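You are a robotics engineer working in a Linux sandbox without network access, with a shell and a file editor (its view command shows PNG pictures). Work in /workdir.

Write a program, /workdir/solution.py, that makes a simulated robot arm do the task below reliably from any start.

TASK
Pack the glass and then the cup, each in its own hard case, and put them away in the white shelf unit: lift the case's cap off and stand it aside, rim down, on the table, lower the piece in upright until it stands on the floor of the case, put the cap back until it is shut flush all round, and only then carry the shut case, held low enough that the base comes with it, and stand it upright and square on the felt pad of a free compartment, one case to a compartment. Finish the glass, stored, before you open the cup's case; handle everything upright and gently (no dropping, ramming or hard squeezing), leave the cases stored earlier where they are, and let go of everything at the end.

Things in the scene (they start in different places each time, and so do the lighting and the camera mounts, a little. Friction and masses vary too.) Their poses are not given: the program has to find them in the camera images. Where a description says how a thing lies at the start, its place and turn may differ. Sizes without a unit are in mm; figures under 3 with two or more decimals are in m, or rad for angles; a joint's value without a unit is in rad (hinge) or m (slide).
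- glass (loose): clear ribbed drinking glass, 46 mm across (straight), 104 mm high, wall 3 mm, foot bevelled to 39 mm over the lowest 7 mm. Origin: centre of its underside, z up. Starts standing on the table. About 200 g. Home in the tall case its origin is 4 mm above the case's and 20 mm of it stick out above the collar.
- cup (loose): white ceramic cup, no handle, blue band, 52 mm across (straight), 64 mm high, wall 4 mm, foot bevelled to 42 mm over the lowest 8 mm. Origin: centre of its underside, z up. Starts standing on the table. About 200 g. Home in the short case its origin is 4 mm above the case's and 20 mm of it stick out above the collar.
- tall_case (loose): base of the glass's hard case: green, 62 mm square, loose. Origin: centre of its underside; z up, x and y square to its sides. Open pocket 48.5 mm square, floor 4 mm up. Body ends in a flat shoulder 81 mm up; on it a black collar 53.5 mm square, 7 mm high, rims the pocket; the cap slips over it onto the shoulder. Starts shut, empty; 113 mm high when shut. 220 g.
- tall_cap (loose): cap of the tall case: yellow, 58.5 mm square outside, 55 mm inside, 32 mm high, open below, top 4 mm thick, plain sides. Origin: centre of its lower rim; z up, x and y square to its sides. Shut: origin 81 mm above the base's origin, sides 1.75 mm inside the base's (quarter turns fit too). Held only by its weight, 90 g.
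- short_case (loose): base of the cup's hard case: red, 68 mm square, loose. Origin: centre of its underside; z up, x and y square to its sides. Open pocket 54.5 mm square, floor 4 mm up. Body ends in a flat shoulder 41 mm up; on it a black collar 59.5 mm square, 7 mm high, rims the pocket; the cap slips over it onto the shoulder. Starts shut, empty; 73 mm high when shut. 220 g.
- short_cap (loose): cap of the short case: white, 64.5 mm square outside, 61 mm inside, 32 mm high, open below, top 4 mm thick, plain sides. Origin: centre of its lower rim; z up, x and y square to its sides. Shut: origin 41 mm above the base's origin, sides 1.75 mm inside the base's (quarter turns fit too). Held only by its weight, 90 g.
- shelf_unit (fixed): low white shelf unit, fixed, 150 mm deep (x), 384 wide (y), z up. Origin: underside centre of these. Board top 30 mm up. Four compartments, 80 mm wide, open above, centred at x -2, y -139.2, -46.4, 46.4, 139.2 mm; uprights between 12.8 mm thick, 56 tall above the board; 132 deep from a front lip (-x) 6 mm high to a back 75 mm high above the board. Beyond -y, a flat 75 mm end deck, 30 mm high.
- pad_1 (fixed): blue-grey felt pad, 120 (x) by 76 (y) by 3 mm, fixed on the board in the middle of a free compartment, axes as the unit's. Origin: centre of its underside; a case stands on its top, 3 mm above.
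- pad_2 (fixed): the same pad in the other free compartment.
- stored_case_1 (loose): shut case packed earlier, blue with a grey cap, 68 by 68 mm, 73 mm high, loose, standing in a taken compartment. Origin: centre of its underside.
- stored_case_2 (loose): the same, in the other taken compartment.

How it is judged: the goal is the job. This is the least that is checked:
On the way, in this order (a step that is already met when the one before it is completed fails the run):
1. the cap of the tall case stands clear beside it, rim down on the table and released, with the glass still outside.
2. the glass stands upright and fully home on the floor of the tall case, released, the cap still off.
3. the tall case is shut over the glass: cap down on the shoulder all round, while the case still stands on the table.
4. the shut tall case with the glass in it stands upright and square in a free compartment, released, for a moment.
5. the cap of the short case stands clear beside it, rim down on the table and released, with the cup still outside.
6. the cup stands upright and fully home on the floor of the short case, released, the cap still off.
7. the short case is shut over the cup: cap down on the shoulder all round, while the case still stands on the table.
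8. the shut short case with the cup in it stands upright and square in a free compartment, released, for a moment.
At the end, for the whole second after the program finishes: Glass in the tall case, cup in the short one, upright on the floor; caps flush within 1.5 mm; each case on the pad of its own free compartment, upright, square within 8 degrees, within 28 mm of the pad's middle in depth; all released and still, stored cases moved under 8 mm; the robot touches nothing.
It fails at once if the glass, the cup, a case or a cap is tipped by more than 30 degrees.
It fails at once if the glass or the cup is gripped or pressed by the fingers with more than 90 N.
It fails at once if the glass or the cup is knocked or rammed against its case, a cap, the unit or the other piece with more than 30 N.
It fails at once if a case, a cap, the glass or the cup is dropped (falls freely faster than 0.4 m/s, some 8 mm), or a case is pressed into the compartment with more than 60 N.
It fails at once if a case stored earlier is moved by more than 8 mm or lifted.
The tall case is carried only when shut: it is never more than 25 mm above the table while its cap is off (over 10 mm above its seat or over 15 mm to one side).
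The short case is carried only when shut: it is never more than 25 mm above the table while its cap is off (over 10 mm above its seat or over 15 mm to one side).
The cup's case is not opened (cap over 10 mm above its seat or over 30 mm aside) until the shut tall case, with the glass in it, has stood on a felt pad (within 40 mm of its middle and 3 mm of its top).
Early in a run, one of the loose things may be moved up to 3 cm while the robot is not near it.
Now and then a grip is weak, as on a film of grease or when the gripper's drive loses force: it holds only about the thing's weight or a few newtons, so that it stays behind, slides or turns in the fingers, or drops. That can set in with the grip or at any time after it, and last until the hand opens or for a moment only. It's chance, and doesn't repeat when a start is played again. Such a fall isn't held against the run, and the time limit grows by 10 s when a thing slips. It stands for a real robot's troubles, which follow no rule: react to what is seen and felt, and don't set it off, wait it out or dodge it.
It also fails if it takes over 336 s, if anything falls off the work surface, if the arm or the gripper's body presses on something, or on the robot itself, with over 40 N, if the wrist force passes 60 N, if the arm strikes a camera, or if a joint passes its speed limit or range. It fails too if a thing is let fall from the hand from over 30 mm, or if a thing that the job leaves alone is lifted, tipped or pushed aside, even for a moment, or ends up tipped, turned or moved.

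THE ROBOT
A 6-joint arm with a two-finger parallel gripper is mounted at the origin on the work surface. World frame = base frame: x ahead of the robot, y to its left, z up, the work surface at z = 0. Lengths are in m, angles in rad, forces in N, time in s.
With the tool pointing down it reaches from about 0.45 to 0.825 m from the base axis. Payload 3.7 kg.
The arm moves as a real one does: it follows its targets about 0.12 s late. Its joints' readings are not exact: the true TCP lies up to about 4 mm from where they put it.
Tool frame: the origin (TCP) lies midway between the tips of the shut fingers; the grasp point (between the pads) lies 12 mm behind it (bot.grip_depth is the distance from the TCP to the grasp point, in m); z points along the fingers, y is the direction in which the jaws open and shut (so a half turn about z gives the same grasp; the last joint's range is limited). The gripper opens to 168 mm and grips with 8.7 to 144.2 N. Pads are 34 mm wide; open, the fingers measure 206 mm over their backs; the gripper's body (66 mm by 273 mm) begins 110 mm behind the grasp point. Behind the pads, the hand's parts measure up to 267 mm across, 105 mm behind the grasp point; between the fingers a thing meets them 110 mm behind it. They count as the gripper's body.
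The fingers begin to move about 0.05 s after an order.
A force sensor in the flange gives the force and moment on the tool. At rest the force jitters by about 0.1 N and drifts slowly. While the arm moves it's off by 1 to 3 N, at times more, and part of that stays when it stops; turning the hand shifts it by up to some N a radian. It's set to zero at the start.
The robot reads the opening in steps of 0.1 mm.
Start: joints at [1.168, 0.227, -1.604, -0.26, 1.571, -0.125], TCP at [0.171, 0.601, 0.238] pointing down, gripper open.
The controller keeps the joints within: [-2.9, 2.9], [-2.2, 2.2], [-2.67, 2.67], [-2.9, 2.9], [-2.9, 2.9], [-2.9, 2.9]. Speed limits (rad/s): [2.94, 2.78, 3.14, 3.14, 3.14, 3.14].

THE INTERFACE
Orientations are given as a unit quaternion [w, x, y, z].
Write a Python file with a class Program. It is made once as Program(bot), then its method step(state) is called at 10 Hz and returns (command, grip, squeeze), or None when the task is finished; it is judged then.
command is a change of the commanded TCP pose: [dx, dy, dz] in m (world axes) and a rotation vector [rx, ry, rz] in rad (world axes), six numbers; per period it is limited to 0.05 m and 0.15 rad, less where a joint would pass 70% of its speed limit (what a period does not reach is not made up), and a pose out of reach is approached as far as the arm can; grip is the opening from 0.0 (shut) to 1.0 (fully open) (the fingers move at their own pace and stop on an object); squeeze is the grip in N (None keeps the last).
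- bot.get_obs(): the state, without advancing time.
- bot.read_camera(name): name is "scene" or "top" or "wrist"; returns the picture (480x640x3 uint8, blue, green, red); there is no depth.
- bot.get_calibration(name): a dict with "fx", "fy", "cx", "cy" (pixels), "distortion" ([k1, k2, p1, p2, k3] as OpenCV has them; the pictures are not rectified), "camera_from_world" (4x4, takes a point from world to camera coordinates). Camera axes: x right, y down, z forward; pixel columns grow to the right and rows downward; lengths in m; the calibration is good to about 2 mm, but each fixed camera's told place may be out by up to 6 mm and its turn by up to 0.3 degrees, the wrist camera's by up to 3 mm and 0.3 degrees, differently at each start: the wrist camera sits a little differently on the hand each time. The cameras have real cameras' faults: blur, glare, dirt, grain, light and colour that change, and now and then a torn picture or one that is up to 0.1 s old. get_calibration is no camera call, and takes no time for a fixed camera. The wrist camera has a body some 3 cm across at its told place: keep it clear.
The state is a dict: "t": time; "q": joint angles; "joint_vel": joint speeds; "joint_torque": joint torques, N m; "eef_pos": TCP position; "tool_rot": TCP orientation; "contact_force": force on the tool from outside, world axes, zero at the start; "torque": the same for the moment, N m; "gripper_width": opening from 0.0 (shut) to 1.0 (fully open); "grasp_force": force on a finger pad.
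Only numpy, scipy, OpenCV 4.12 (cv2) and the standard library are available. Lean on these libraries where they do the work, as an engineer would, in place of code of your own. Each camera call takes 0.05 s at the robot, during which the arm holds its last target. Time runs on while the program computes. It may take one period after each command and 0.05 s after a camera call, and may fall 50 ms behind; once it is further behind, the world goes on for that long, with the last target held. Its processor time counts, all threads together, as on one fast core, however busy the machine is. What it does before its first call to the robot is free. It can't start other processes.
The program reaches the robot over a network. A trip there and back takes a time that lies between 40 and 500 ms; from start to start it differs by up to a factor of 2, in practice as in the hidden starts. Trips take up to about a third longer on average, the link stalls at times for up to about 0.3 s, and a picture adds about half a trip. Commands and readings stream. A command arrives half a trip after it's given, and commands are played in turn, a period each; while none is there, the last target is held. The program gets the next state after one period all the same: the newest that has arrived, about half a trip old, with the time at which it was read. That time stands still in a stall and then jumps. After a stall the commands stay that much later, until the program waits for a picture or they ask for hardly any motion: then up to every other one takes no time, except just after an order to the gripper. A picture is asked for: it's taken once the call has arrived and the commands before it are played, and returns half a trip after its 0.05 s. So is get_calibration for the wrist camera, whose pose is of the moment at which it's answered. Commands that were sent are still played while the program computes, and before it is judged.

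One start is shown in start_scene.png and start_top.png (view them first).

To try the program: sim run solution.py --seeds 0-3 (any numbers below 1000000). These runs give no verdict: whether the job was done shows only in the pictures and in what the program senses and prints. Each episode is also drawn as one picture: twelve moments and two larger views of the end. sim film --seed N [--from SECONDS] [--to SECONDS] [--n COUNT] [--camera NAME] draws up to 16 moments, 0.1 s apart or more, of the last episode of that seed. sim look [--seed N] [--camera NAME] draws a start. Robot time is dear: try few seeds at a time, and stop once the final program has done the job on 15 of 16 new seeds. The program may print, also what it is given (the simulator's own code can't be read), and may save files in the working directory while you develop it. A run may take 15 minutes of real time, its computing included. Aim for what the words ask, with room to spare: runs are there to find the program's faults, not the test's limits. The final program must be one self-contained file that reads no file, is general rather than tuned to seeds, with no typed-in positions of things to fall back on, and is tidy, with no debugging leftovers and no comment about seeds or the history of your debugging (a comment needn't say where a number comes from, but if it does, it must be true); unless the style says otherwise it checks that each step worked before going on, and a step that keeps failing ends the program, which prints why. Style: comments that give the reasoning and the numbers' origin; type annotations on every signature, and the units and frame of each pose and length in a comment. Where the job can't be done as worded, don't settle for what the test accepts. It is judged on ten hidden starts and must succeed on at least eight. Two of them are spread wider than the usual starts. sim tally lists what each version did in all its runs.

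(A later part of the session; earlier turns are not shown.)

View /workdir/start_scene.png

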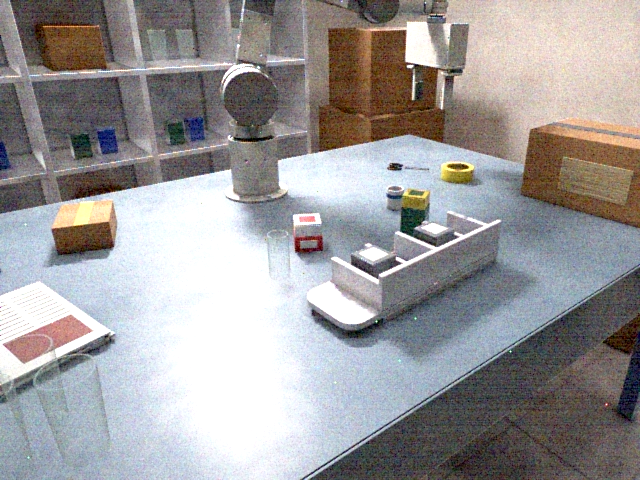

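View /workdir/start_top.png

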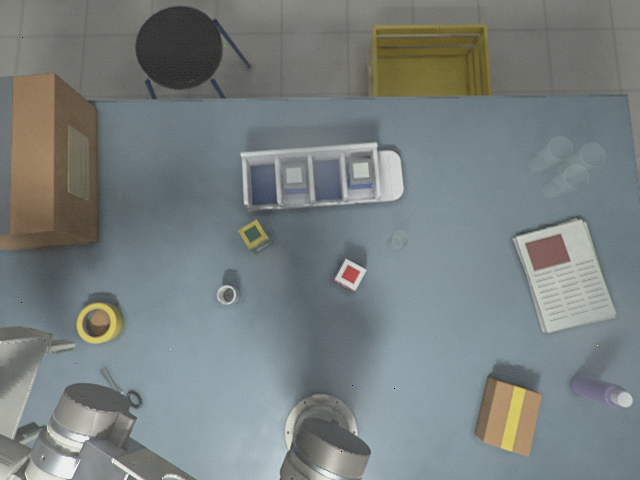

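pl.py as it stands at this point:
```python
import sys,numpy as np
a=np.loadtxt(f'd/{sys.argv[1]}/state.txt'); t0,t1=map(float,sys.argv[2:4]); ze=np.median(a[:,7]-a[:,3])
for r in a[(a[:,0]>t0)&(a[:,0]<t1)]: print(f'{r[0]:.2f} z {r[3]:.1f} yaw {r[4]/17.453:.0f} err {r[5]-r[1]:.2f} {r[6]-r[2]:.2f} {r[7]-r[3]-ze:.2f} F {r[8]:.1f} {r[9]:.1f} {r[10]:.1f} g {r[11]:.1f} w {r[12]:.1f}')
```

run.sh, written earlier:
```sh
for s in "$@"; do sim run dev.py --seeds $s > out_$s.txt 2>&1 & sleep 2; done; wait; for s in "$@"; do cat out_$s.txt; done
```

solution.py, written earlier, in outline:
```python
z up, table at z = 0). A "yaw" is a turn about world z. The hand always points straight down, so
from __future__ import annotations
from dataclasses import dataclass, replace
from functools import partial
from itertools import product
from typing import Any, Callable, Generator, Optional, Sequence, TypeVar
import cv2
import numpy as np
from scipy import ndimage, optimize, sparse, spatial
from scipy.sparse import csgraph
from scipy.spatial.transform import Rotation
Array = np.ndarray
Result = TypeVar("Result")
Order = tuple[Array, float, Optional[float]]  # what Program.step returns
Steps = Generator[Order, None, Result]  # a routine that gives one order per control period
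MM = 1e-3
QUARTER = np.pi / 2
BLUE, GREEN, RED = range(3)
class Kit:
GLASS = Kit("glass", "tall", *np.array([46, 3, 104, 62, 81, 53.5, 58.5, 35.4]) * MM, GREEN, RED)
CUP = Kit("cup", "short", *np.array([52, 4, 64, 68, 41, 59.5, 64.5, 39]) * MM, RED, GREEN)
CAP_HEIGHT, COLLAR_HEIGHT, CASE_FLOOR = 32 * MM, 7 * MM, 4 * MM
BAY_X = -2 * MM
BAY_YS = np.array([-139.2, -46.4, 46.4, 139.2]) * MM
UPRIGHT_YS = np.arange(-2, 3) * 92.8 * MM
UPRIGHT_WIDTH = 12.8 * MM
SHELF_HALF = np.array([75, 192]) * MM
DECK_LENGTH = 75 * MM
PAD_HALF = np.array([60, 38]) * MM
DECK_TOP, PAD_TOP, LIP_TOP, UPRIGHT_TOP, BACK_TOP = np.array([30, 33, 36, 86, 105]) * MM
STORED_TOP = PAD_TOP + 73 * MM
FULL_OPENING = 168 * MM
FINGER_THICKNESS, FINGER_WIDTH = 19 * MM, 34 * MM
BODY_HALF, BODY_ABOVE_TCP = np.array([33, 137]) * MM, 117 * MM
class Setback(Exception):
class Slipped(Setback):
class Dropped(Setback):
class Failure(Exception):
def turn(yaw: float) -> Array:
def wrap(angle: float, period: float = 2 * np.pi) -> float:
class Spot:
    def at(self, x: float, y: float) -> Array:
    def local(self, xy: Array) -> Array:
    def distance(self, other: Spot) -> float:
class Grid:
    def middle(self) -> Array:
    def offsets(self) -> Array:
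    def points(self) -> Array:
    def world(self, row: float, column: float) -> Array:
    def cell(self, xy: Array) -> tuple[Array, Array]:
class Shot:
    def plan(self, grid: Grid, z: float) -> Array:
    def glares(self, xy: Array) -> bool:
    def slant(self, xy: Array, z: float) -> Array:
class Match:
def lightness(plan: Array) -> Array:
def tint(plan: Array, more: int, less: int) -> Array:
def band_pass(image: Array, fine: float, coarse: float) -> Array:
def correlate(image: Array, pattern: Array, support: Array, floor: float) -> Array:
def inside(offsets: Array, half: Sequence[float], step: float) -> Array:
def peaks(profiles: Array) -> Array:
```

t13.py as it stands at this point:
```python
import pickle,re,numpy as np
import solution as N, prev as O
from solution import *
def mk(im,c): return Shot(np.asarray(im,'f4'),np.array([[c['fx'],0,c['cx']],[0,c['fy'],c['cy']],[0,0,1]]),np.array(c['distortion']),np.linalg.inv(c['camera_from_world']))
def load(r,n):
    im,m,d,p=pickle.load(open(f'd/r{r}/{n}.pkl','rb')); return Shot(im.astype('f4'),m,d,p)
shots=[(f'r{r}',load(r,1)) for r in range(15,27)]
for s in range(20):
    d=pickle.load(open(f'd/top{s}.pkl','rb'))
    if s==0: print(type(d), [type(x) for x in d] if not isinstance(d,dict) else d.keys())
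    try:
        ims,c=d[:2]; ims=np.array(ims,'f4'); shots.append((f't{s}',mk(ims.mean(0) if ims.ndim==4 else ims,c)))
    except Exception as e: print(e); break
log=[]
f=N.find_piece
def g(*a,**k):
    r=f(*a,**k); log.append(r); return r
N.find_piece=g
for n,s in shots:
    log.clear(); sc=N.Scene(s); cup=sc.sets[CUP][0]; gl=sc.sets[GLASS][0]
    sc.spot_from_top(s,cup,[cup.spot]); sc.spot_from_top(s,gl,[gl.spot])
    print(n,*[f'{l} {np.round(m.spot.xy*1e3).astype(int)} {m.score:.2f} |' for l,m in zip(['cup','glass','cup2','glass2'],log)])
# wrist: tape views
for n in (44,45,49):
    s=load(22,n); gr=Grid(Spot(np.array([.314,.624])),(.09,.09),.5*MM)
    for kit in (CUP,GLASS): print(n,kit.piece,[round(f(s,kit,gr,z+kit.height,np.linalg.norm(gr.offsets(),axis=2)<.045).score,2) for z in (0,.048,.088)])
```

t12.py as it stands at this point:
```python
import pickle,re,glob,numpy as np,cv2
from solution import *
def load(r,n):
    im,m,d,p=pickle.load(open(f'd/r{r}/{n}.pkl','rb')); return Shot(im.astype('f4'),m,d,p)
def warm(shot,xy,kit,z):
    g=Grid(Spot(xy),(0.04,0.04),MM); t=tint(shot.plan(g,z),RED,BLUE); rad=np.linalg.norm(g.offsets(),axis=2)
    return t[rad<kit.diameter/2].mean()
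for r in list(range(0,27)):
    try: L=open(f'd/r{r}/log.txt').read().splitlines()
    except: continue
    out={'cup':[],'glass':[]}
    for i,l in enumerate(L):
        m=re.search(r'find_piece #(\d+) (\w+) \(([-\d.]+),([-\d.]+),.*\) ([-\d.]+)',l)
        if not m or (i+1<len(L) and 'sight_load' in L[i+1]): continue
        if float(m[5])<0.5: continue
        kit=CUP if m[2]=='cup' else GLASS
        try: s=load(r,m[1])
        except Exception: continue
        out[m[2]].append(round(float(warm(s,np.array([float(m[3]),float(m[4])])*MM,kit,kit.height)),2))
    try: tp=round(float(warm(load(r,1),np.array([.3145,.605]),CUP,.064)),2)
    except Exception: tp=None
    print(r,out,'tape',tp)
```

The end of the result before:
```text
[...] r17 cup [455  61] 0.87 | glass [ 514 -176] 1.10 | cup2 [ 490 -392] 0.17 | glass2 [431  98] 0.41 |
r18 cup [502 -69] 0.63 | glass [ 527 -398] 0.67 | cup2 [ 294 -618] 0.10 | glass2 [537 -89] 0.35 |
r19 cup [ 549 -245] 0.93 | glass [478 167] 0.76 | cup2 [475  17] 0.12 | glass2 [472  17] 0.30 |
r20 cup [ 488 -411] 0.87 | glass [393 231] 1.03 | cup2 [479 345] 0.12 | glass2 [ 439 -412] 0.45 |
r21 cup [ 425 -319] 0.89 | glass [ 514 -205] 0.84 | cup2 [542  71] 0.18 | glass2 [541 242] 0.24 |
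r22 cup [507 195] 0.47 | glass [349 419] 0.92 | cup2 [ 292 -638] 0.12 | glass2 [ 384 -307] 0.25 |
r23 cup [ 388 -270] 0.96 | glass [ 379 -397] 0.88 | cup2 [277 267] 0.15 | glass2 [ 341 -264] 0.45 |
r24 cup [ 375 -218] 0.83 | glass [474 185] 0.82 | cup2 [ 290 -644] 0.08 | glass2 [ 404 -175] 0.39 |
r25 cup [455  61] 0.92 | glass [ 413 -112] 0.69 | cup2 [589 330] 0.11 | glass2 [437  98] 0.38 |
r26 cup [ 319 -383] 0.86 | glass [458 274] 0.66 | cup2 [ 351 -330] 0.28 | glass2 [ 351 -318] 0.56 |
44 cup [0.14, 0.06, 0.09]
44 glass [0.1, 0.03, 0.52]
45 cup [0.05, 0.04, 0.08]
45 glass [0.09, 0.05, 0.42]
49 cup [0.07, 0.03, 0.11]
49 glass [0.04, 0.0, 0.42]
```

```bash
cd /workdir && cat > t14.py <<'EOF'
import pickle,numpy as np
import solution as N, prev as O
def mk(M,im,c): return M.Shot(np.asarray(im,'f4'),np.array([[c['fx'],0,c['cx']],[0,c['fy'],c['cy']],[0,0,1]]),np.array(c['distortion']),np.linalg.inv(c['camera_from_world']))
for s in range(20):
    ims,c=pickle.load(open(f'd/top{s}.pkl','rb'))['top']; ims=np.array(ims,'f4'); im=ims.mean(0) if ims.ndim==4 else ims
    a,b=(M.Scene(mk(M,im,c)) for M in (N,O))
    print(s,[round(float(np.linalg.norm(x.spot.xy-y.spot.xy))*1e3,1) for x,y in zip(a.things,b.things)],end='; ')
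EOF
python3 t14.py; echo; awk 'length>100' solution.py; md5sum solution.py
cat > fin.sh <<'EOF'
for s in "$@"; do sim run solution.py --seeds $s > out_$s.txt 2>&1 & sleep 2; done; wait; for s in "$@"; do grep -v "done: \|printed\|^1 run" out_$s.txt | sed 's/(forces smoothed.*limit)//'; done
EOF
sh fin.sh 112 113 114 115
```

```text
0 [0.0, 0.0, 0.0, 0.0, 0.0, 0.0]; 1 [0.0, 0.0, 0.0, 0.0, 0.0, 0.0]; 2 [0.0, 0.0, 0.0, 0.0, 0.0, 0.0]; 3 [0.0, 0.0, 0.0, 0.0, 0.0, 0.0]; 4 [0.0, 0.0, 0.0, 0.0, 0.0, 0.0]; 5 [0.0, 0.0, 0.0, 0.0, 0.0, 0.0]; 6 [0.0, 0.0, 0.0, 0.0, 0.0, 0.0]; 7 [0.0, 0.0, 0.0, 0.0, 0.0, 0.0]; 8 [0.0, 0.0, 0.0, 0.0, 0.0, 0.0]; 9 [0.0, 0.0, 0.0, 0.0, 0.0, 0.0]; 10 [0.0, 0.0, 0.0, 0.0, 0.0, 0.0]; 11 [0.0, 0.0, 0.0, 0.0, 0.0, 0.0]; 12 [0.0, 0.0, 0.0, 0.0, 0.0, 0.0]; 13 [0.0, 0.0, 0.0, 0.0, 0.0, 0.0]; 14 [0.0, 0.0, 0.0, 0.0, 0.0, 0.0]; 15 [0.0, 0.0, 0.0, 0.0, 0.0, 0.0]; 16 [0.0, 0.0, 0.0, 0.0, 0.0, 0.0]; 17 [0.0, 0.0, 0.0, 0.0, 0.0, 0.0]; 18 [0.0, 0.0, 0.0, 0.0, 0.0, 0.0]; 19 [0.0, 0.0, 0.0, 0.0, 0.0, 0.0]; 
f3b0bb6e3a64f2ca51bebc9f644af0dd  solution.py
seed 112: ran (123.92 s, 9.01 s of it while the program computed)
  peaks : {'wrist_N': 12.6, 'joint_speed': 0.48}
     121.3 s  stopping: the tall case's base is nowhere to be found
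seed 112 drawn, picture: /workdir/pics/film_53_112.png
seed 113: ran (246.22 s, 5.04 s of it while the program computed)
  peaks : {'wrist_N': 12.89, 'joint_speed': 0.5}
      99.2 s  setback in 'shut the tall case': the grip on the tall case's cap is not sound (58.6 mm wide, 3.5 N)
     203.7 s  setback in 'shut the short case': the grip on the short case's cap is not sound (64.4 mm wide, 4.1 N)
     244.3 s  both cases are packed and stored
seed 113 drawn, picture: /workdir/pics/film_54_113.png
seed 114: ran (226.73 s, 4.76 s of it while the program computed)
  peaks : {'wrist_N': 14.6, 'joint_speed': 0.47}
     224.8 s  both cases are packed and stored
seed 114 drawn, picture: /workdir/pics/film_55_114.png
seed 115: ran (216.23 s, 4.73 s of it while the program computed)
  peaks : {'wrist_N': 11.44, 'joint_speed': 0.49}
      49.1 s  setback in 'open the tall case': the grip on the tall case's cap is not sound (58.6 mm wide, 3.4 N)
     214.5 s  both cases are packed and stored
seed 115 drawn, picture: /workdir/pics/film_56_115.png
```

```bash
cd /workdir && cat out_112.txt; sh run.sh 112; grep -v best_yaw d/r27/log.txt | sed -n 1,110p
```

View /workdir/pics/film_53_112.png

```text
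seed 112: ran (123.92 s, 9.01 s of it while the program computed)
  peaks (forces smoothed over 0.04 s; joint_speed as a share of its limit): {'wrist_N': 12.6, 'joint_speed': 0.48}
  printed:
      29.5 s  done: calibrate the hand
      33.4 s  done: measure the shelf unit
      37.2 s  done: find the cup
      39.3 s  done: find the glass
      60.8 s  done: open the tall case
     121.3 s  stopping: the tall case's base is nowhere to be found
seed 112 drawn, picture: /workdir/pics/film_53_112.png
1 run
seed 112: ran (249.3 s, 4.9 s of it while the program computed)
  peaks (forces smoothed over 0.04 s; joint_speed as a share of its limit): {'wrist_N': 12.65, 'joint_speed': 0.48}
  printed:
    dir d/r27
     162.2 s  setback in 'put the cup in': the grip on the cup is not sound (50.6 mm wide, 6.8 N)
     170.4 s  setback in 'put the cup in': the grip on the cup is not sound (50.7 mm wide, 4.6 N)
     247.5 s  both cases are packed and stored
seed 112 drawn, picture: /workdir/pics/film_57_112.png
1 run
   0.0 find_shelf #1  (681.77,59.53,-6.50) 0.46
   0.0 find_cap #1 glass (485.16,172.26,-20.00) 0.92
   0.0 find_cap #1 cup (486.50,387.48,-20.00) 0.95
   0.0 find_piece #1 cup (428.47,-136.01,0.00) 0.86
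   0.0 find_piece #1 glass (339.73,-344.06,0.00) 0.87
   5.9 find_cap #2 glass (485.05,167.12,-20.00) 0.98
   5.9 fit_label #2 glass (485.17,167.26,-19.05) 1.00
  16.9 feel_down 3.96 above lowest
  18.0 find_cap #3 glass (484.48,166.49,-19.05) 0.96
  18.0 fit_label #3 glass (484.91,166.54,-18.91) 1.00
  19.9 find_cap #4 glass (484.29,167.30,-19.05) 0.98
  19.9 fit_label #4 glass (484.57,167.19,-18.93) 1.00
  21.8 find_cap #5 glass (484.61,167.47,-19.05) 0.98
  21.8 fit_label #5 glass (484.73,167.46,-18.95) 1.00
  25.6 find_cap #6 glass (481.64,163.17,-19.05) 0.99
  25.6 fit_label #6 glass (481.48,163.23,-19.00) 1.00
  27.5 find_cap #7 glass (481.80,163.05,-19.05) 0.99
  27.5 fit_label #7 glass (481.73,163.06,-18.92) 1.00
  29.3 find_cap #8 glass (481.25,163.87,-19.05) 0.94
  29.3 fit_label #8 glass (481.38,163.75,-19.00) 1.00
  29.3 calibrate 0.14 zerr -2.04 [  91.11    0.42 -218.19]
  29.3 ## done: calibrate the hand
  31.4 find_pad #9  (692.39,191.57,-6.50) 0.69
  33.3 find_pad #10  (671.04,6.88,-6.50) 0.73
  33.3 ## done: measure the shelf unit
  35.6 find_piece #11 cup (454.56,-135.10,0.00) 1.20
  37.1 find_piece #12 cup (454.69,-135.12,0.00) 0.99
  37.1 ## done: find the cup
  39.2 find_piece #13 glass (339.09,-348.55,0.00) 1.00
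  39.2 ## done: find the glass
  42.2 find_cap #14 glass (483.13,165.35,-19.05) 0.98
  42.2 fit_label #14 glass (483.01,165.35,-18.86) 1.00
  44.2 find_cap #15 glass (483.17,165.34,-18.86) 0.99
  44.2 fit_label #15 glass (483.24,165.27,-19.16) 1.00
  44.2 rawz tall case's cap -0.76
  44.2 measure tall case's cap (483.01,165.35,-18.86) z 81.0
  46.7 fit_label #16 glass (483.50,165.09,-19.00) 1.00
  46.7 sight_load tall case's cap (0.33,-0.27,-0.14) w 70.5 f 0.0
  48.7 fit_label #17 glass (483.65,165.38,-18.96) 1.00
  48.7 sight_load tall case's cap (0.35,0.10,-0.09) w 58.4 f 9.0
  49.3 route [483.01 165.35] [(110, [[450, 60]])]
  50.3 fit_label #18 glass (483.47,165.34,-18.95) 1.00
  50.3 sight_load tall case's cap (0.36,0.11,-0.08) w 58.4 f 9.0
  50.3 slide 0.02
  55.7 feel_down 3.71 above lowest
  55.7 lower 0.71
  59.1 find_base #19 glass (481.98,165.32,-18.86) 0.59
  59.1 fit_shoulder #19 glass (481.98,165.39,-19.16) 0.81
  61.0 find_cap #20 glass (450.71,60.55,-18.86) 0.98
  61.0 fit_label #20 glass (450.72,60.39,-19.02) 1.00
  61.0 measure tall case's cap (450.72,60.39,-19.02) z 0.0
  61.0 ## done: open the tall case
  63.7 find_piece #21 glass (339.11,-348.30,0.00) 1.03
  63.7 measure glass (339.11,-348.30,0.00) z 0.0
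  66.2 find_piece #22 glass (339.64,-348.44,-20.78) 0.97
  66.2 sight_load glass (0.27,0.32,0.00) w 58.0 f 0.0
  68.2 find_piece #23 glass (339.45,-348.23,-20.76) 0.93
  68.2 sight_load glass (0.11,0.19,0.00) w 46.0 f 22.0
  68.7 route [ 339.11 -348.3 ] [(22, [[380, -180]]), (110, [[482, 165]])]
  69.1 find_piece #24 glass (339.60,-348.23,-20.76) 0.96
  69.1 sight_load glass (0.19,0.27,0.00) w 46.0 f 22.0
  69.1 slide 0.18
  71.2 find_piece #25 glass (380.36,-180.14,-20.83) 0.92
  71.2 sight_load glass (0.22,0.26,0.00) w 46.0 f 22.0
  71.2 slide 0.26
  77.8 feel_down None above lowest
  79.7 feel_down None above lowest
  83.8 feel_down 8.11 above lowest
  83.8 find_piece #26 glass (483.03,164.78,-21.06) 0.52
  83.8 sight_load glass None w 45.8 f 9.0
  83.8 slide 0.00
  83.8 lower 4.48
  87.1 find_base #27 glass (481.43,165.48,-19.16) 0.58
  87.1 fit_shoulder #27 glass (481.73,164.83,-18.52) 0.56
  87.1 find_piece #27 glass (482.09,166.33,-21.06) 1.22
  89.1 find_piece #28 glass (482.49,166.23,-21.06) 1.03
  89.1 rawz glass -1.28
  89.1 measure glass (482.09,166.33,-21.06) z 4.0
  89.1 ## done: put the glass in
  89.1 measure tall case's cap (450.72,60.39,-19.02) z 0.0
  91.9 fit_label #29 glass (451.21,59.83,-18.87) 1.00
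  91.9 sight_load tall case's cap (0.03,-0.78,0.12) w 70.5 f 0.0
  94.4 fit_label #30 glass (451.08,60.40,-19.12) 1.00
  94.4 sight_load tall case's cap (0.29,0.09,-0.10) w 58.4 f 9.0
  94.9 route [450.72  60.39] [(130, [[481, 164]])]
  95.3 fit_label #31 glass (451.41,60.41,-19.11) 1.00
  95.3 sight_load tall case's cap (0.24,0.08,-0.09) w 58.4 f 9.0
  95.3 slide -0.12
 102.0 feel_down None above lowest
 104.2 feel_down 2.85 above lowest
 104.2 lower -0.15
 107.3 find_cap #32 glass (482.52,165.21,-18.52) 0.98
 107.3 fit_label #32 glass (482.38,165.19,-18.49) 1.00
 109.3 find_cap #33 glass (482.50,165.15,-18.49) 0.99
 109.3 fit_label #33 glass (482.52,165.08,-18.46) 1.00
 109.3 rawz tall case's cap -0.5
 109.3 measure tall case's cap (482.38,165.19,-18.49) z 81.0
 109.3 ## done: shut the tall case
 109.3 measure tall case's cap (482.38,165.19,-18.49) z 81.0
 111.2 fit_label #34 glass (482.78,164.91,-18.47) 1.00
 111.2 sight_load tall case's base (0.24,-0.32,0.04) w 74.0 f 0.0
 113.9 fit_label #35 glass (482.94,164.97,-18.38) 1.00
 113.9 sight_load tall case's base (0.41,-0.04,0.15) w 62.0 f 22.0
 114.4 route [482.38 165.19] [(58, [[541, 208]])]
 115.0 fit_label #36 glass (482.75,164.99,-18.39) 1.00
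 115.0 sight_load tall case's base (0.44,-0.04,0.14) w 62.0 f 22.0
 115.0 slide 0.05
 118.2 fit_label #37 glass (541.05,207.44,-96.14) 1.00
 118.2 sight_load tall case's base (0.55,0.07,0.01) w 62.0 f 22.0
 118.2 slide 0.25
```

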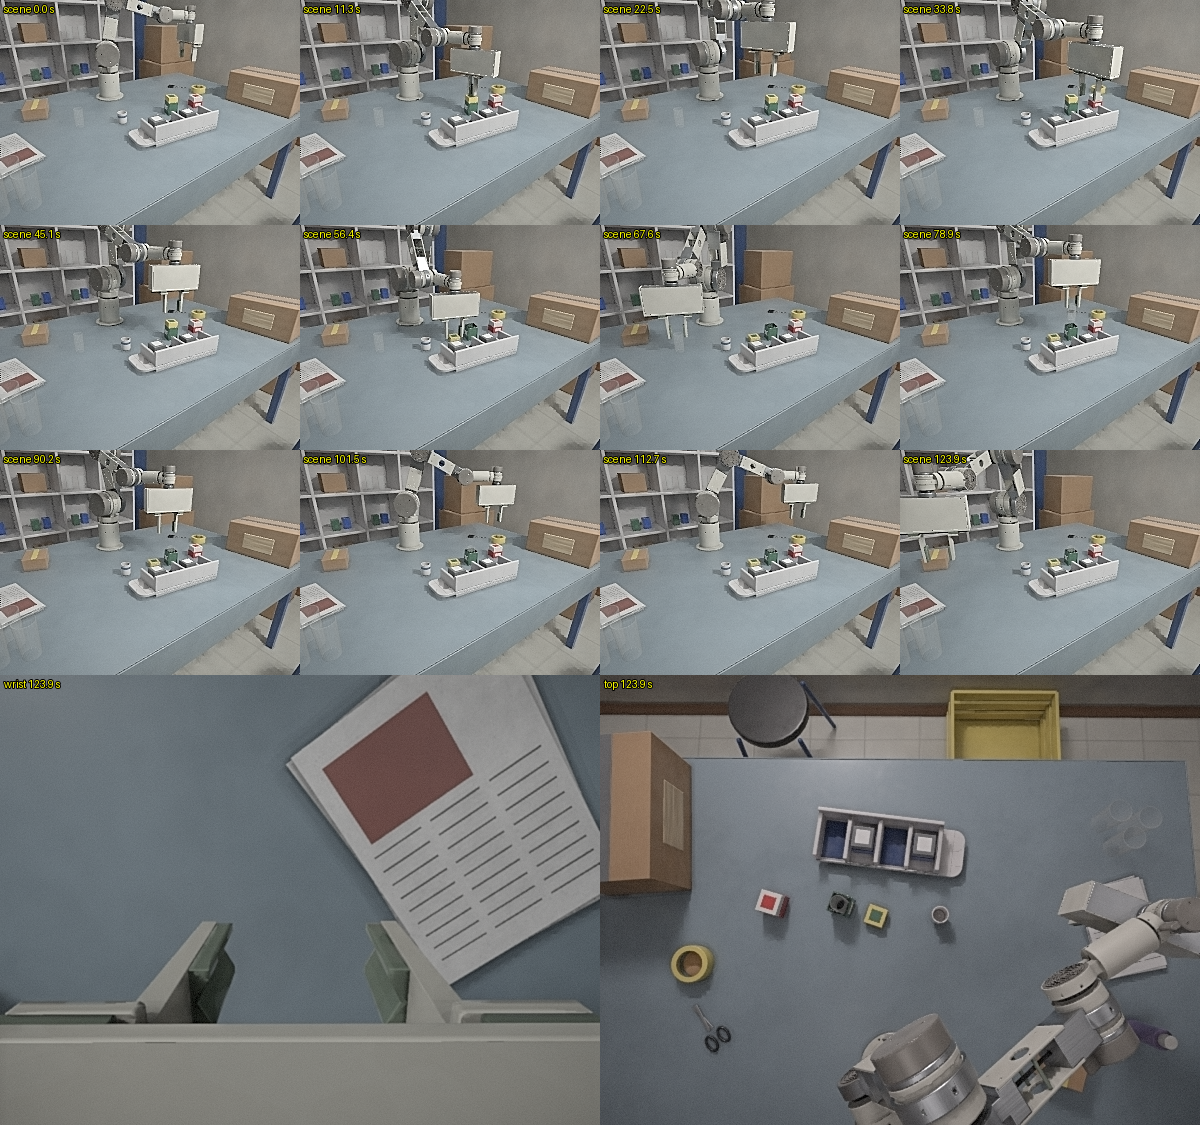

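```bash
cd /workdir && for r in $(seq 2 27); do echo r$r $(grep -E "find_base|fit_shoulder" d/r$r/log.txt | awk '{printf "%s%s ", ($2=="find_base"? " "$3" "substr($4,1,1)":":""), $6}'); done; python3 pl.py r27 79.5 85 | head -70; cat > t15.py <<'EOF'
import pickle,re,numpy as np,cv2
from solution import *
def load(r,n):
    im,m,d,p=pickle.load(open(f'd/r{r}/{n}.pkl','rb')); return Shot(im.astype('f4'),m,d,p)
cases=[]
for r in range(2,40):
    try: L=open(f'd/r{r}/log.txt').read().splitlines()
    except: continue
    for l in L:
        m=re.search(r'fit_shoulder #(\d+) (\w+) \(([-\d.]+),([-\d.]+),([-\d.]+)\) ([-\d.]+)',l)
        if m: cases.append((r,int(m[1]),CUP if m[2]=='cup' else GLASS,Spot(np.array([float(m[3]),float(m[4])])*MM,np.radians(float(m[5]))),float(m[6])))
if __name__=='__main__':
    T=[]
    for r,n,kit,sp,sc in cases:
        if kit is GLASS and r in (27,22,24,26,16,18,4,10,15,23):
            p=load(r,n).plan(Grid(sp,(.045,.045),.3*MM),kit.shoulder); p=(255*(p/255)**.7).astype('u1').copy()
            cv2.putText(p,f'r{r}#{n} {sc}',(3,15),0,.55,(0,0,255),1); T.append(p)
    T=T[-24:]
    while len(T)%6: T.append(T[0]*0)
    cv2.imwrite('m.png',np.vstack([np.hstack(T[i:i+6]) for i in range(0,len(T),6)]))
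EOF
python3 t15.py
```

View /workdir/m.png

```text
r2 #22 g:0.86 0.88 #24 g:0.85 0.88 #29 g:0.84 0.81 #34 g:0.86 0.81 #60 c:0.93 1.00 #62 c:0.95 1.00 #68 c:0.95 1.00
r3 #18 g:0.81 0.91 #20 g:0.84 0.91 #27 g:0.82 0.81 #46 c:0.93 0.78 #48 c:0.93 1.00 #55 c:0.94 0.94
r4 #18 g:0.83 0.84 #26 g:0.81 0.94 #45 c:0.95 1.00 #63 c:0.96 1.00
r5 #18 g:0.69 1.00 #25 g:0.68 1.00 #51 c:0.90 1.00 #58 c:0.93 1.00
r6 #17 g:0.84 1.00 #24 g:0.81 1.00 #42 c:0.91 1.00 #49 c:0.93 0.94
r7 #17 g:0.81 0.97 #28 g:0.82 0.97 #51 c:0.94 0.97 #57 c:0.95 1.00
r8 #18 g:0.84 0.81 #26 g:0.81 0.84 #45 c:0.96 0.97 #52 c:0.96 1.00
r9 #17 g:0.86 1.00 #25 g:0.87 0.97 #42 c:0.94 1.00 #52 c:0.93 1.00
r10 #18 g:0.74 0.91 #34 g:0.78 0.91 #48 g:0.72 0.81 #62 g:0.76 0.94 #74 g:0.71 0.97 #93 c:0.71 0.78 #99 c:0.72 0.78
r11 #17 g:0.71 0.81 #25 g:0.73 0.78 #52 c:0.91 0.81 #58 c:0.89 0.81
r12 #32 g:0.74 0.91 #40 g:0.76 0.88
r13 #24 g:0.76 0.94 #33 g:0.79 0.91 #39 g:0.75 0.84
r14 #18 g:0.74 0.94 #25 g:0.75 0.91
r15 #17 g:0.88 1.00 #24 g:0.89 1.00 #50 c:0.94 1.00 #57 c:0.93 1.00
r16 #19 g:0.79 0.91 #27 g:0.81 1.00 #45 c:0.94 0.97 #53 c:0.92 0.97
r17 #18 g:0.75 0.94 #26 g:0.72 0.78 #45 c:0.90 0.97 #52 c:0.84 0.84
r18 #18 g:0.85 1.00 #26 g:0.86 1.00 #46 c:0.95 1.00 #52 c:0.95 1.00
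r19 #22 g:0.80 0.97 #28 g:0.82 0.91 #60 c:0.93 1.00 #68 c:0.93 0.97
r20 #17 g:0.86 1.00 #24 g:0.86 1.00 #42 c:0.93 1.00 #50 c:0.94 1.00
r21 #17 g:0.69 1.00 #27 g:0.68 1.00 #49 c:0.92 1.00 #57 c:0.94 1.00
r22 #18 g:0.83 0.97 #25 g:0.82 1.00 #42 c:0.95 1.00 #57 c:0.90 1.00
r23 #18 g:0.59 0.81 #26 g:0.62 0.97 #44 c:0.88 0.94 #51 c:0.80 1.00
r24 #17 g:0.77 0.81 #26 g:0.85 0.91 #44 c:0.93 0.91 #52 c:0.92 1.00
r25 #17 g:0.85 0.91 #23 g:0.84 1.00 #41 c:0.95 1.00 #52 c:0.95 1.00
r26 #17 g:0.85 1.00 #24 g:0.88 1.00 #44 c:0.94 1.00 #50 c:0.96 1.00
r27 #19 g:0.59 0.81 #27 g:0.58 0.56 #45 c:0.82 0.81 #58 c:0.79 0.88
79.60 z 166.1 yaw -21 err 0.11 0.02 0.18 F -0.4 -2.0 -2.3 g 22.0 w 46.0
79.70 z 165.8 yaw -21 err 0.10 0.03 0.17 F -0.4 -2.1 -2.5 g 22.0 w 46.0
79.80 z 165.7 yaw -21 err 0.11 0.02 0.05 F -0.7 -2.0 -2.6 g 9.0 w 46.4
79.90 z 165.2 yaw -21 err 0.09 0.04 0.40 F -0.6 -1.9 -2.6 g 9.0 w 46.4
80.00 z 163.8 yaw -21 err 0.19 0.04 1.57 F -0.7 -1.9 -0.9 g 8.8 w 46.2
80.10 z 161.4 yaw -21 err 0.23 0.05 3.16 F -0.2 -1.6 -2.5 g 9.0 w 45.8
80.20 z 158.0 yaw -21 err 0.27 0.05 4.88 F -0.9 -2.1 -2.2 g 9.0 w 45.8
80.30 z 153.8 yaw -21 err 0.24 0.04 6.27 F -1.4 -2.0 -1.9 g 9.0 w 45.8
80.40 z 149.2 yaw -21 err 0.15 0.05 7.07 F -0.3 -1.8 -2.4 g 9.0 w 45.8
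80.49 z 144.4 yaw -21 err 0.08 0.02 7.73 F -0.3 -1.1 -2.4 g 9.0 w 45.8
80.59 z 139.7 yaw -21 err 0.04 0.01 7.77 F -0.8 -2.1 -2.7 g 9.0 w 45.8
80.69 z 134.9 yaw -21 err 0.02 0.00 7.77 F -0.6 -2.5 -2.0 g 9.0 w 45.8
80.80 z 130.2 yaw -21 err 0.06 0.03 7.45 F -0.5 -2.3 -2.5 g 9.0 w 45.8
80.90 z 125.4 yaw -21 err 0.10 0.02 7.51 F -0.3 -1.8 -2.0 g 9.0 w 45.8
81.00 z 120.7 yaw -21 err 0.10 0.03 7.54 F -0.6 -1.0 -2.0 g 9.0 w 45.8
81.10 z 115.9 yaw -21 err 0.12 0.04 7.56 F -0.7 -1.6 -2.2 g 9.0 w 45.8
81.20 z 111.2 yaw -21 err 0.12 0.03 7.57 F -0.8 -2.1 -1.8 g 9.0 w 45.8
81.30 z 106.5 yaw -21 err 0.12 0.02 7.44 F -0.3 -2.2 -1.7 g 9.0 w 45.8
81.40 z 102.3 yaw -21 err 0.10 0.02 6.92 F -0.6 -1.6 -1.9 g 9.0 w 45.8
81.50 z 98.9 yaw -21 err 0.05 0.02 5.78 F -0.7 -1.1 -2.2 g 9.0 w 45.8
81.60 z 96.5 yaw -21 err -0.03 0.02 4.17 F -0.2 -2.4 -2.1 g 9.0 w 45.8
81.70 z 95.2 yaw -21 err -0.05 0.01 2.48 F -0.2 -2.4 -2.2 g 9.0 w 45.8
81.80 z 94.6 yaw -21 err 0.25 0.04 1.34 F -0.3 -2.6 6.2 g 9.0 w 45.8
81.90 z 95.2 yaw -21 err 1.21 0.18 0.69 F -1.6 -2.9 8.6 g 9.0 w 45.8
82.00 z 97.0 yaw -21 err 1.36 0.21 -1.08 F -2.1 -2.7 8.6 g 9.0 w 45.8
82.10 z 98.8 yaw -21 err 0.88 0.12 -2.78 F 0.3 -2.2 4.9 g 9.0 w 45.8
82.20 z 99.4 yaw -21 err -0.63 -0.15 -3.10 F -0.4 -2.4 -3.6 g 9.0 w 45.8
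82.30 z 99.4 yaw -21 err -0.55 -0.14 -1.51 F -0.5 -1.8 -2.7 g 9.0 w 45.8
82.40 z 99.4 yaw -21 err -0.05 -0.03 -0.44 F -0.5 -2.1 -2.3 g 9.0 w 45.8
82.50 z 99.4 yaw -21 err -0.06 -0.04 -0.38 F -0.5 -2.0 -2.8 g 9.0 w 45.8
82.60 z 99.4 yaw -21 err -0.03 -0.05 -0.37 F -0.7 -2.1 -2.8 g 9.0 w 45.8
82.70 z 99.4 yaw -21 err 0.04 -0.03 -0.30 F -0.4 -1.9 -2.7 g 9.0 w 45.8
82.80 z 99.0 yaw -21 err 0.08 -0.03 0.14 F -0.8 -1.9 -2.8 g 9.0 w 45.8
82.90 z 98.6 yaw -21 err 0.07 -0.04 0.52 F -0.5 -2.1 -2.6 g 9.0 w 45.8
83.00 z 98.2 yaw -21 err 0.23 0.01 0.91 F -0.8 -2.0 -2.7 g 9.0 w 45.8
83.10 z 97.8 yaw -21 err 0.57 0.07 1.10 F -0.8 -2.1 -2.4 g 9.0 w 45.8
83.19 z 97.4 yaw -21 err 0.76 0.09 1.15 F -0.4 -1.8 -2.7 g 9.0 w 45.8
83.30 z 97.0 yaw -21 err 0.52 0.07 0.83 F -0.3 -2.3 -2.4 g 9.0 w 45.8
83.40 z 96.6 yaw -21 err 0.32 0.02 0.63 F -0.3 -2.5 -2.6 g 9.0 w 45.8
83.50 z 96.2 yaw -21 err 0.22 0.01 0.53 F -0.3 -2.4 -2.7 g 9.0 w 45.8
83.60 z 95.8 yaw -21 err 0.20 -0.01 0.51 F -0.5 -1.9 -2.3 g 9.0 w 45.8
83.70 z 95.4 yaw -21 err 0.40 0.06 0.70 F -0.9 -2.1 1.1 g 9.0 w 45.8
83.80 z 95.9 yaw -21 err 0.71 0.08 0.07 F -1.9 -1.9 5.0 g 9.0 w 45.8
84.04 z 95.9 yaw -21 err 0.79 0.11 0.05 F -1.9 -1.9 6.7 g 9.0 w 45.8
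84.14 z 95.9 yaw -21 err 0.46 0.06 -0.22 F -0.5 -1.7 0.1 g 0.0 w 52.7
84.24 z 95.9 yaw -21 err 0.25 0.01 -0.39 F -0.7 -2.0 -0.2 g 0.0 w 54.8
84.34 z 96.3 yaw -21 err 0.16 -0.02 -0.86 F -0.6 -1.8 0.1 g 0.0 w 55.0
84.44 z 98.0 yaw -21 err -0.11 -0.06 -2.62 F -0.3 -1.8 -0.1 g 0.0 w 55.0
84.54 z 101.3 yaw -21 err -0.79 -0.18 -5.64 F -0.5 -1.9 -0.2 g 0.0 w 55.0
84.64 z 105.9 yaw -21 err -1.17 -0.24 -8.25 F -1.2 -1.6 -0.4 g 0.0 w 55.0
84.74 z 110.5 yaw -21 err -0.58 -0.14 -8.43 F -0.5 -1.7 -1.0 g 0.0 w 55.0
84.84 z 113.8 yaw -21 err 0.06 -0.02 -6.42 F -0.5 -1.5 -0.5 g 0.0 w 55.0
84.94 z 115.5 yaw -21 err 0.46 0.05 -3.45 F -0.2 -1.8 0.2 g 0.0 w 55.0
```

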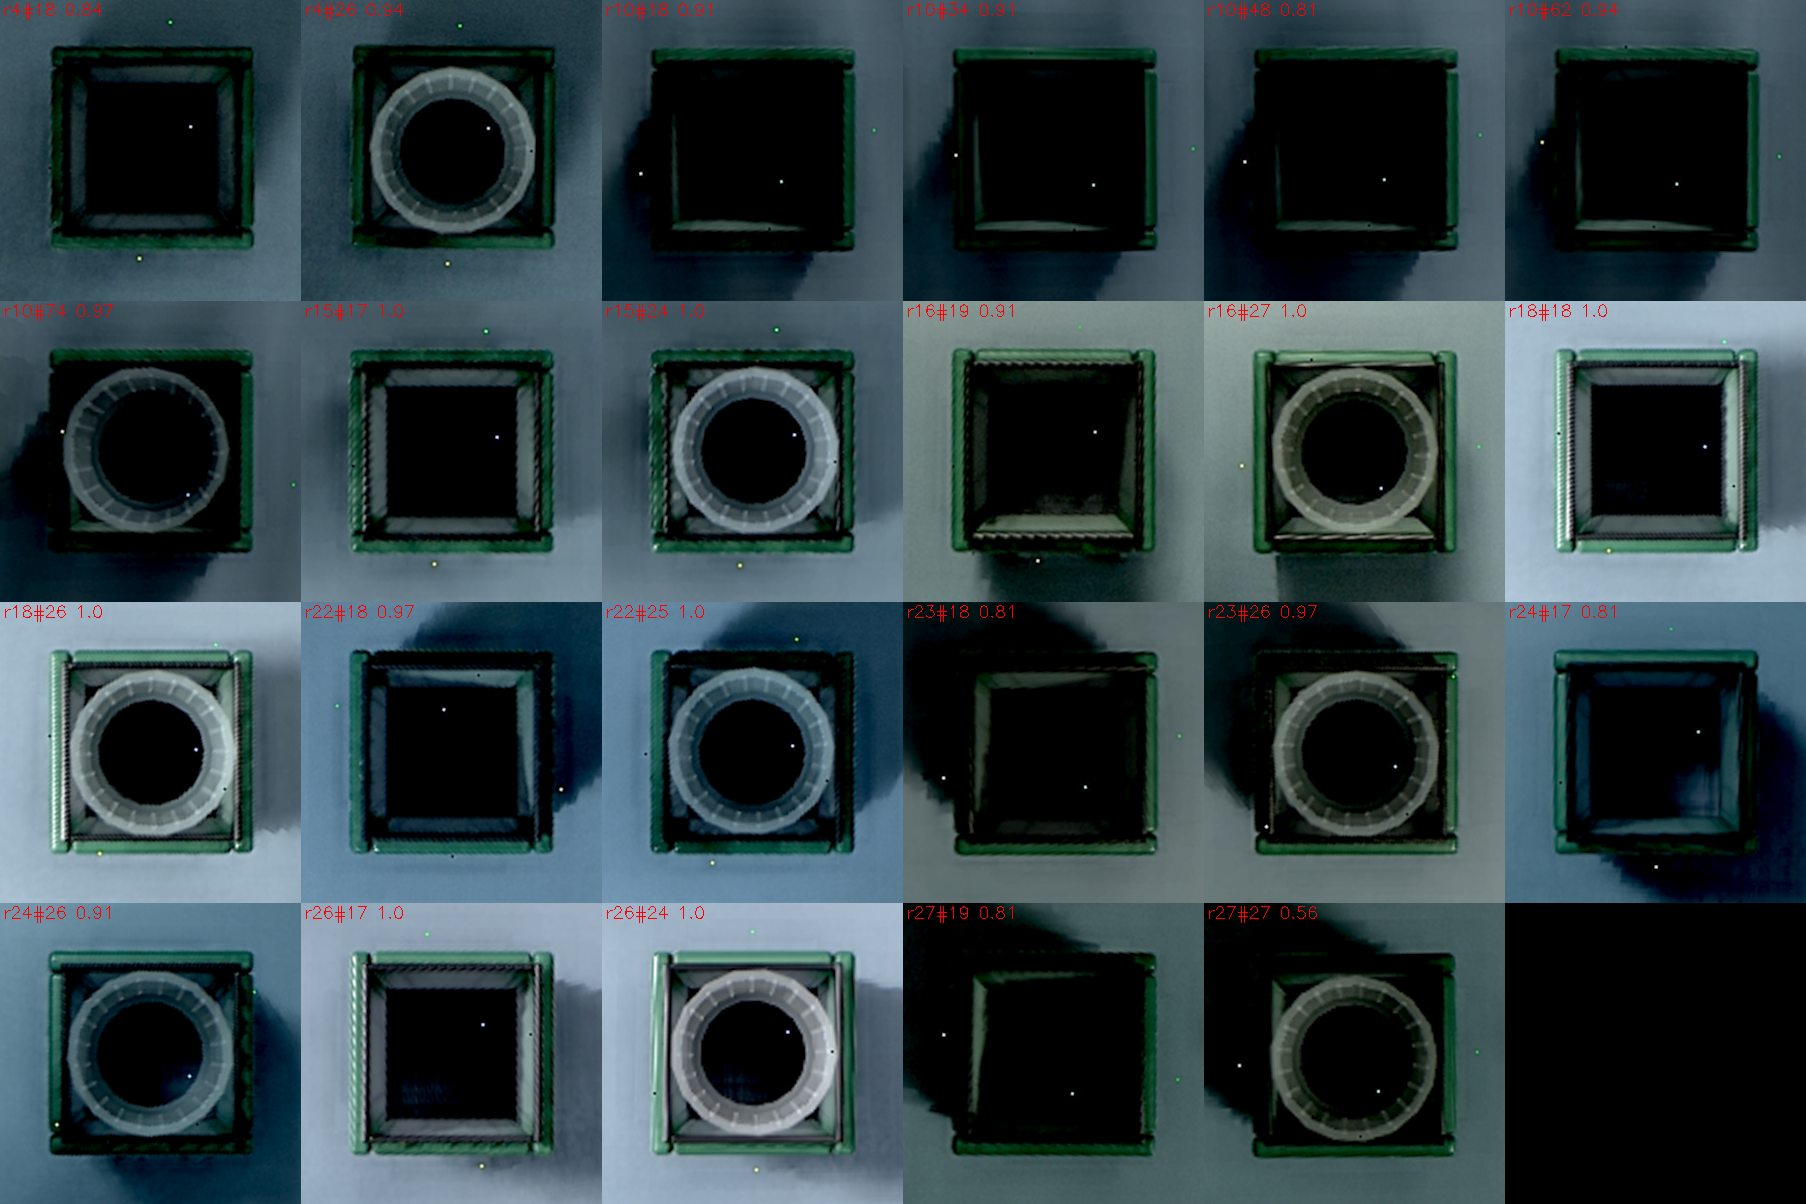

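```bash
cd /workdir && cat > t16.py <<'EOF'
import numpy as np,re
for r in range(12,28):
    S=np.loadtxt(f'd/r{r}/state.txt'); g=S[:,-2]; w=S[:,-1]; fz=S[:,-3]
    idx=[i for i in range(3,len(g)-6) if g[i-1]>20 and g[i]<20 and g[i+4]>8 and w[i]<53]
    print(r,[(S[i,0],[round(x,1) for x in w[i-1:i+4]],round(fz[i:i+4].max()-fz[i-2],1)) for i in idx])
EOF
python3 t16.py | sed 's/np.float64//g'; cat > t17.py <<'EOF'
import re,numpy as np
for r in range(4,28):
    L=open(f'd/r{r}/log.txt').read().splitlines()
    for k,c in (('glass','tall'),('cup','short')):
        P=lambda l: np.array([float(x) for x in re.search(r'\(([-\d.]+),([-\d.]+),([-\d.]+)\)',l).groups()])
        caps=[P(l) for l in L if f"measure {c} case's cap" in l and ('z 81.0' in l or 'z 41.0' in l)]
        bs=[(P(l),l.split()[-1]) for l in L if 'fit_shoulder' in l and k in l]
        if len(caps)<2 or not bs: continue
        d=lambda a,b: f'{(a-b)[0]:5.2f} {(a-b)[1]:5.2f} {((a-b)[2]+45)%90-45:5.2f}'
        print(r,k[0],'base1-cap0',d(bs[0][0],caps[0]),bs[0][1],'| baseN-base1',d(bs[-1][0],bs[0][0]),bs[-1][1],'| capEnd-baseN',d(caps[-1],bs[-1][0]))
EOF
python3 t17.py
```

```text
12 [((113.6333), [(44.9), (45.2), (45.2), (45.2), (45.2)], (0.5))]
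13 [((90.3833), [(44.9), (45.2), (45.2), (45.2), (44.7)], (0.1)), ((122.3083), [(44.7), (44.8), (44.8), (44.8), (44.8)], (0.3))]
14 [((77.6833), [(44.7), (44.8), (44.8), (44.8), (44.8)], (0.5))]
15 [((73.95), [(44.7), (44.8), (44.8), (44.8), (44.8)], (0.6)), ((180.85), [(51.0), (51.4), (51.4), (51.4), (51.4)], (0.2))]
16 [((87.15), [(45.7), (46.1), (46.1), (46.1), (46.1)], (0.6)), ((184.3333), [(52.0), (52.4), (52.4), (52.4), (52.4)], (0.8))]
17 [((80.15), [(46.0), (46.4), (46.4), (46.4), (46.4)], (0.1)), ((171.1917), [(51.9), (52.3), (52.3), (52.3), (52.3)], (-0.0))]
18 [((82.15), [(45.1), (45.4), (45.4), (45.4), (45.4)], (0.2)), ((169.4083), [(50.7), (51.0), (51.0), (51.0), (51.0)], (0.5))]
19 [((84.3917), [(45.4), (45.8), (45.8), (45.8), (45.8)], (0.5)), ((208.5333), [(50.6), (50.6), (50.6), (50.6), (50.6)], (0.4))]
20 [((75.725), [(44.8), (44.9), (44.9), (44.9), (44.9)], (0.2)), ((167.3), [(52.0), (52.4), (52.4), (52.4), (52.4)], (0.1))]
21 [((83.0417), [(45.1), (45.3), (45.3), (45.3), (45.3)], (0.0)), ((175.1917), [(52.1), (52.0), (50.6), (50.6), (50.6)], (2.1)), ((184.8333), [(50.6), (50.8), (50.8), (50.8), (50.8)], (0.7))]
22 [((80.8), [(45.4), (45.8), (45.8), (45.8), (45.8)], (0.3)), ((191.2417), [(51.2), (51.5), (51.5), (51.5), (51.5)], (0.5))]
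23 [((79.8417), [(45.4), (45.8), (45.8), (45.8), (45.8)], (0.4)), ((169.7583), [(52.0), (52.4), (52.4), (52.4), (52.4)], (0.3))]
24 [((90.275), [(46.0), (46.4), (46.4), (46.4), (46.4)], (0.7)), ((183.8833), [(52.0), (52.4), (52.4), (52.4), (52.4)], (-0.1))]
25 [((72.675), [(46.0), (46.4), (46.4), (46.4), (46.4)], (0.2)), ((149.2917), [(52.0), (50.6), (50.6), (50.6), (50.6)], (0.7)), ((168.0917), [(50.6), (50.6), (50.6), (50.6), (50.6)], (0.0))]
26 [((75.8833), [(46.0), (46.4), (46.4), (46.4), (46.4)], (0.3)), ((166.2), [(51.0), (51.2), (51.2), (51.2), (51.2)], (0.3))]
27 [((79.8), [(46.0), (46.4), (46.4), (46.2), (45.8)], (1.4)), ((187.9667), [(50.6), (50.6), (50.6), (50.6), (50.6)], (0.7))]
4 g base1-cap0 -0.97  1.35 -0.02 0.84 | baseN-base1 -0.07  0.19 -0.36 0.94 | capEnd-baseN  0.48 -0.73  0.15
4 c base1-cap0 -0.01  0.29 -0.16 1.00 | baseN-base1 -0.10  0.24  0.01 1.00 | capEnd-baseN -0.09  0.08  0.13
5 g base1-cap0 -0.23  0.62 -0.07 1.00 | baseN-base1 -0.05 -0.02  0.05 1.00 | capEnd-baseN  0.48  0.39  0.02
5 c base1-cap0 -0.66  0.11  0.04 1.00 | baseN-base1 -0.05  0.03 -0.12 1.00 | capEnd-baseN  0.60  0.30  0.27
6 g base1-cap0 -0.43  0.73 -0.21 1.00 | baseN-base1  0.01  0.36  0.27 1.00 | capEnd-baseN  0.42  0.22  0.21
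6 c base1-cap0 -0.74 -0.20 -0.03 1.00 | baseN-base1 -0.16 -0.15  0.02 0.94 | capEnd-baseN  0.32  0.41  0.01
7 g base1-cap0 -0.31  0.42  0.22 0.97 | baseN-base1  0.00  0.13 -0.05 0.97 | capEnd-baseN  0.89 -0.09  0.01
7 c base1-cap0 -0.36 -0.03 -0.15 0.97 | baseN-base1  0.03  0.17 -0.06 1.00 | capEnd-baseN  0.46  0.20  0.24
8 g base1-cap0 -0.96  1.33 -0.14 0.81 | baseN-base1 -0.02  0.11 -0.09 0.84 | capEnd-baseN  0.48 -0.54  0.14
8 c base1-cap0  0.19  0.68  0.10 0.97 | baseN-base1 -0.25  0.13  0.00 1.00 | capEnd-baseN  0.44 -0.24  0.09
9 g base1-cap0 -0.77 -0.25  0.08 1.00 | baseN-base1 -0.11  0.02  0.13 0.97 | capEnd-baseN  0.44  0.43  0.05
9 c base1-cap0 -0.96  0.29 -0.03 1.00 | baseN-base1 -0.29  0.32 -0.10 1.00 | capEnd-baseN  0.44  0.40  0.00
10 g base1-cap0 -0.35 -0.07 -0.09 0.91 | baseN-base1 -11.90  5.32 -3.96 0.97 | capEnd-baseN  0.19  0.61  0.13
11 g base1-cap0 -0.49  0.79 -0.37 0.81 | baseN-base1 -0.36  0.64  0.32 0.78 | capEnd-baseN  0.73 -0.39  0.09
11 c base1-cap0  0.04  0.10 -0.05 0.81 | baseN-base1  0.15 -1.02  0.11 0.81 | capEnd-baseN  0.34  0.32 -0.04
12 g base1-cap0 -0.40  0.19 -0.12 0.91 | baseN-base1 -0.07  0.03  0.30 0.88 | capEnd-baseN  0.22  0.36  0.17
13 g base1-cap0 -0.87  0.24  0.35 0.94 | baseN-base1  0.23 -0.76  0.19 0.84 | capEnd-baseN  1.49 -0.17 -0.02
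14 g base1-cap0 -0.54  0.08 -0.06 0.94 | baseN-base1 -0.10 -0.04  0.12 0.91 | capEnd-baseN  0.52  0.56 -0.11
15 g base1-cap0 -0.52  0.65  0.14 1.00 | baseN-base1 -0.01 -0.02  0.00 1.00 | capEnd-baseN  0.66 -0.45 -0.16
15 c base1-cap0 -0.52  0.13  0.17 1.00 | baseN-base1  0.24 -0.11 -0.15 1.00 | capEnd-baseN  0.00  0.45  0.12
16 g base1-cap0 -0.14  0.76 -0.06 0.91 | baseN-base1 -0.09 -0.22  0.09 1.00 | capEnd-baseN  0.45 -0.11 -0.02
16 c base1-cap0 -0.66  0.91  0.11 0.97 | baseN-base1  0.01 -0.01 -0.12 0.97 | capEnd-baseN  0.71 -0.03  0.26
17 g base1-cap0 -0.72 -0.29  0.26 0.94 | baseN-base1  0.13 -1.23 -0.09 0.78 | capEnd-baseN  0.35  0.49  0.19
17 c base1-cap0 -0.28  0.44 -0.02 0.97 | baseN-base1 -0.21  0.38  0.12 0.84 | capEnd-baseN  0.26  0.16  0.11
18 g base1-cap0 -1.04  0.46  0.15 1.00 | baseN-base1  0.01 -0.13  0.01 1.00 | capEnd-baseN  0.96  0.29  0.13
18 c base1-cap0 -0.90  0.11  0.04 1.00 | baseN-base1  0.00  0.07 -0.02 1.00 | capEnd-baseN  0.84  0.18  0.04
19 g base1-cap0 -0.25  0.25  0.16 0.97 | baseN-base1 -0.17  0.09  0.02 0.91 | capEnd-baseN  1.94 -0.01  0.14
19 c base1-cap0  0.78  1.20  0.12 1.00 | baseN-base1  0.22  0.05  0.11 0.97 | capEnd-baseN  0.25  0.64  0.14
20 g base1-cap0 -0.24  0.61  0.25 1.00 | baseN-base1 -0.07 -0.05 -0.02 1.00 | capEnd-baseN  0.59 -0.08  0.33
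20 c base1-cap0 -0.34 -0.23  0.10 1.00 | baseN-base1  0.06 -0.02 -0.02 1.00 | capEnd-baseN  0.39  0.49  0.30
21 g base1-cap0 -0.70 -0.10 -0.08 1.00 | baseN-base1 -0.05  0.00  0.17 1.00 | capEnd-baseN  0.54  0.27  0.12
21 c base1-cap0 -0.36  0.09 -0.02 1.00 | baseN-base1  0.00  0.00 -0.01 1.00 | capEnd-baseN  0.60  0.22 -0.21
22 g base1-cap0 -0.48  0.67 -0.04 0.97 | baseN-base1 -0.06  0.24 -0.12 1.00 | capEnd-baseN  0.51  0.21  0.03
22 c base1-cap0 -0.48  0.55  0.08 1.00 | baseN-base1  0.03 -0.41  0.06 1.00 | capEnd-baseN  0.46 -0.08 -0.08
23 g base1-cap0 -1.27  0.33  0.03 0.81 | baseN-base1  0.21 -0.06  0.02 0.97 | capEnd-baseN  0.70  0.27  0.29
23 c base1-cap0 -0.68 -0.26  0.20 0.94 | baseN-base1 -0.18  0.07  0.00 1.00 | capEnd-baseN  0.44  0.49  0.13
24 g base1-cap0 -0.39  0.54  0.08 0.81 | baseN-base1 -0.09  0.04  0.00 0.91 | capEnd-baseN  0.36 -0.03  0.02
24 c base1-cap0 -0.67 -0.12 -0.03 0.91 | baseN-base1  0.08  0.10  0.02 1.00 | capEnd-baseN  0.89  0.32 -0.28
25 g base1-cap0 -0.57  0.31  0.10 0.91 | baseN-base1 -0.02  0.21 -0.07 1.00 | capEnd-baseN  0.72 -0.20 -0.04
25 c base1-cap0 -0.76 -0.31 -0.06 1.00 | baseN-base1  0.06  0.06  0.06 1.00 | capEnd-baseN  0.48  0.27 -0.18
26 g base1-cap0 -0.49  0.10  0.05 1.00 | baseN-base1 -0.14  0.01  0.13 1.00 | capEnd-baseN  0.61  0.18  0.12
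26 c base1-cap0 -0.19  0.42 -0.04 1.00 | baseN-base1  0.08  0.05  0.07 1.00 | capEnd-baseN  0.64 -0.13  0.16
27 g base1-cap0 -1.03  0.04 -0.30 0.81 | baseN-base1 -0.25 -0.56  0.64 0.56 | capEnd-baseN  0.65  0.36  0.03
27 c base1-cap0  0.05  0.32 -0.10 0.81 | baseN-base1  0.64  0.30  0.07 0.88 | capEnd-baseN -0.17 -0.34  0.03
```

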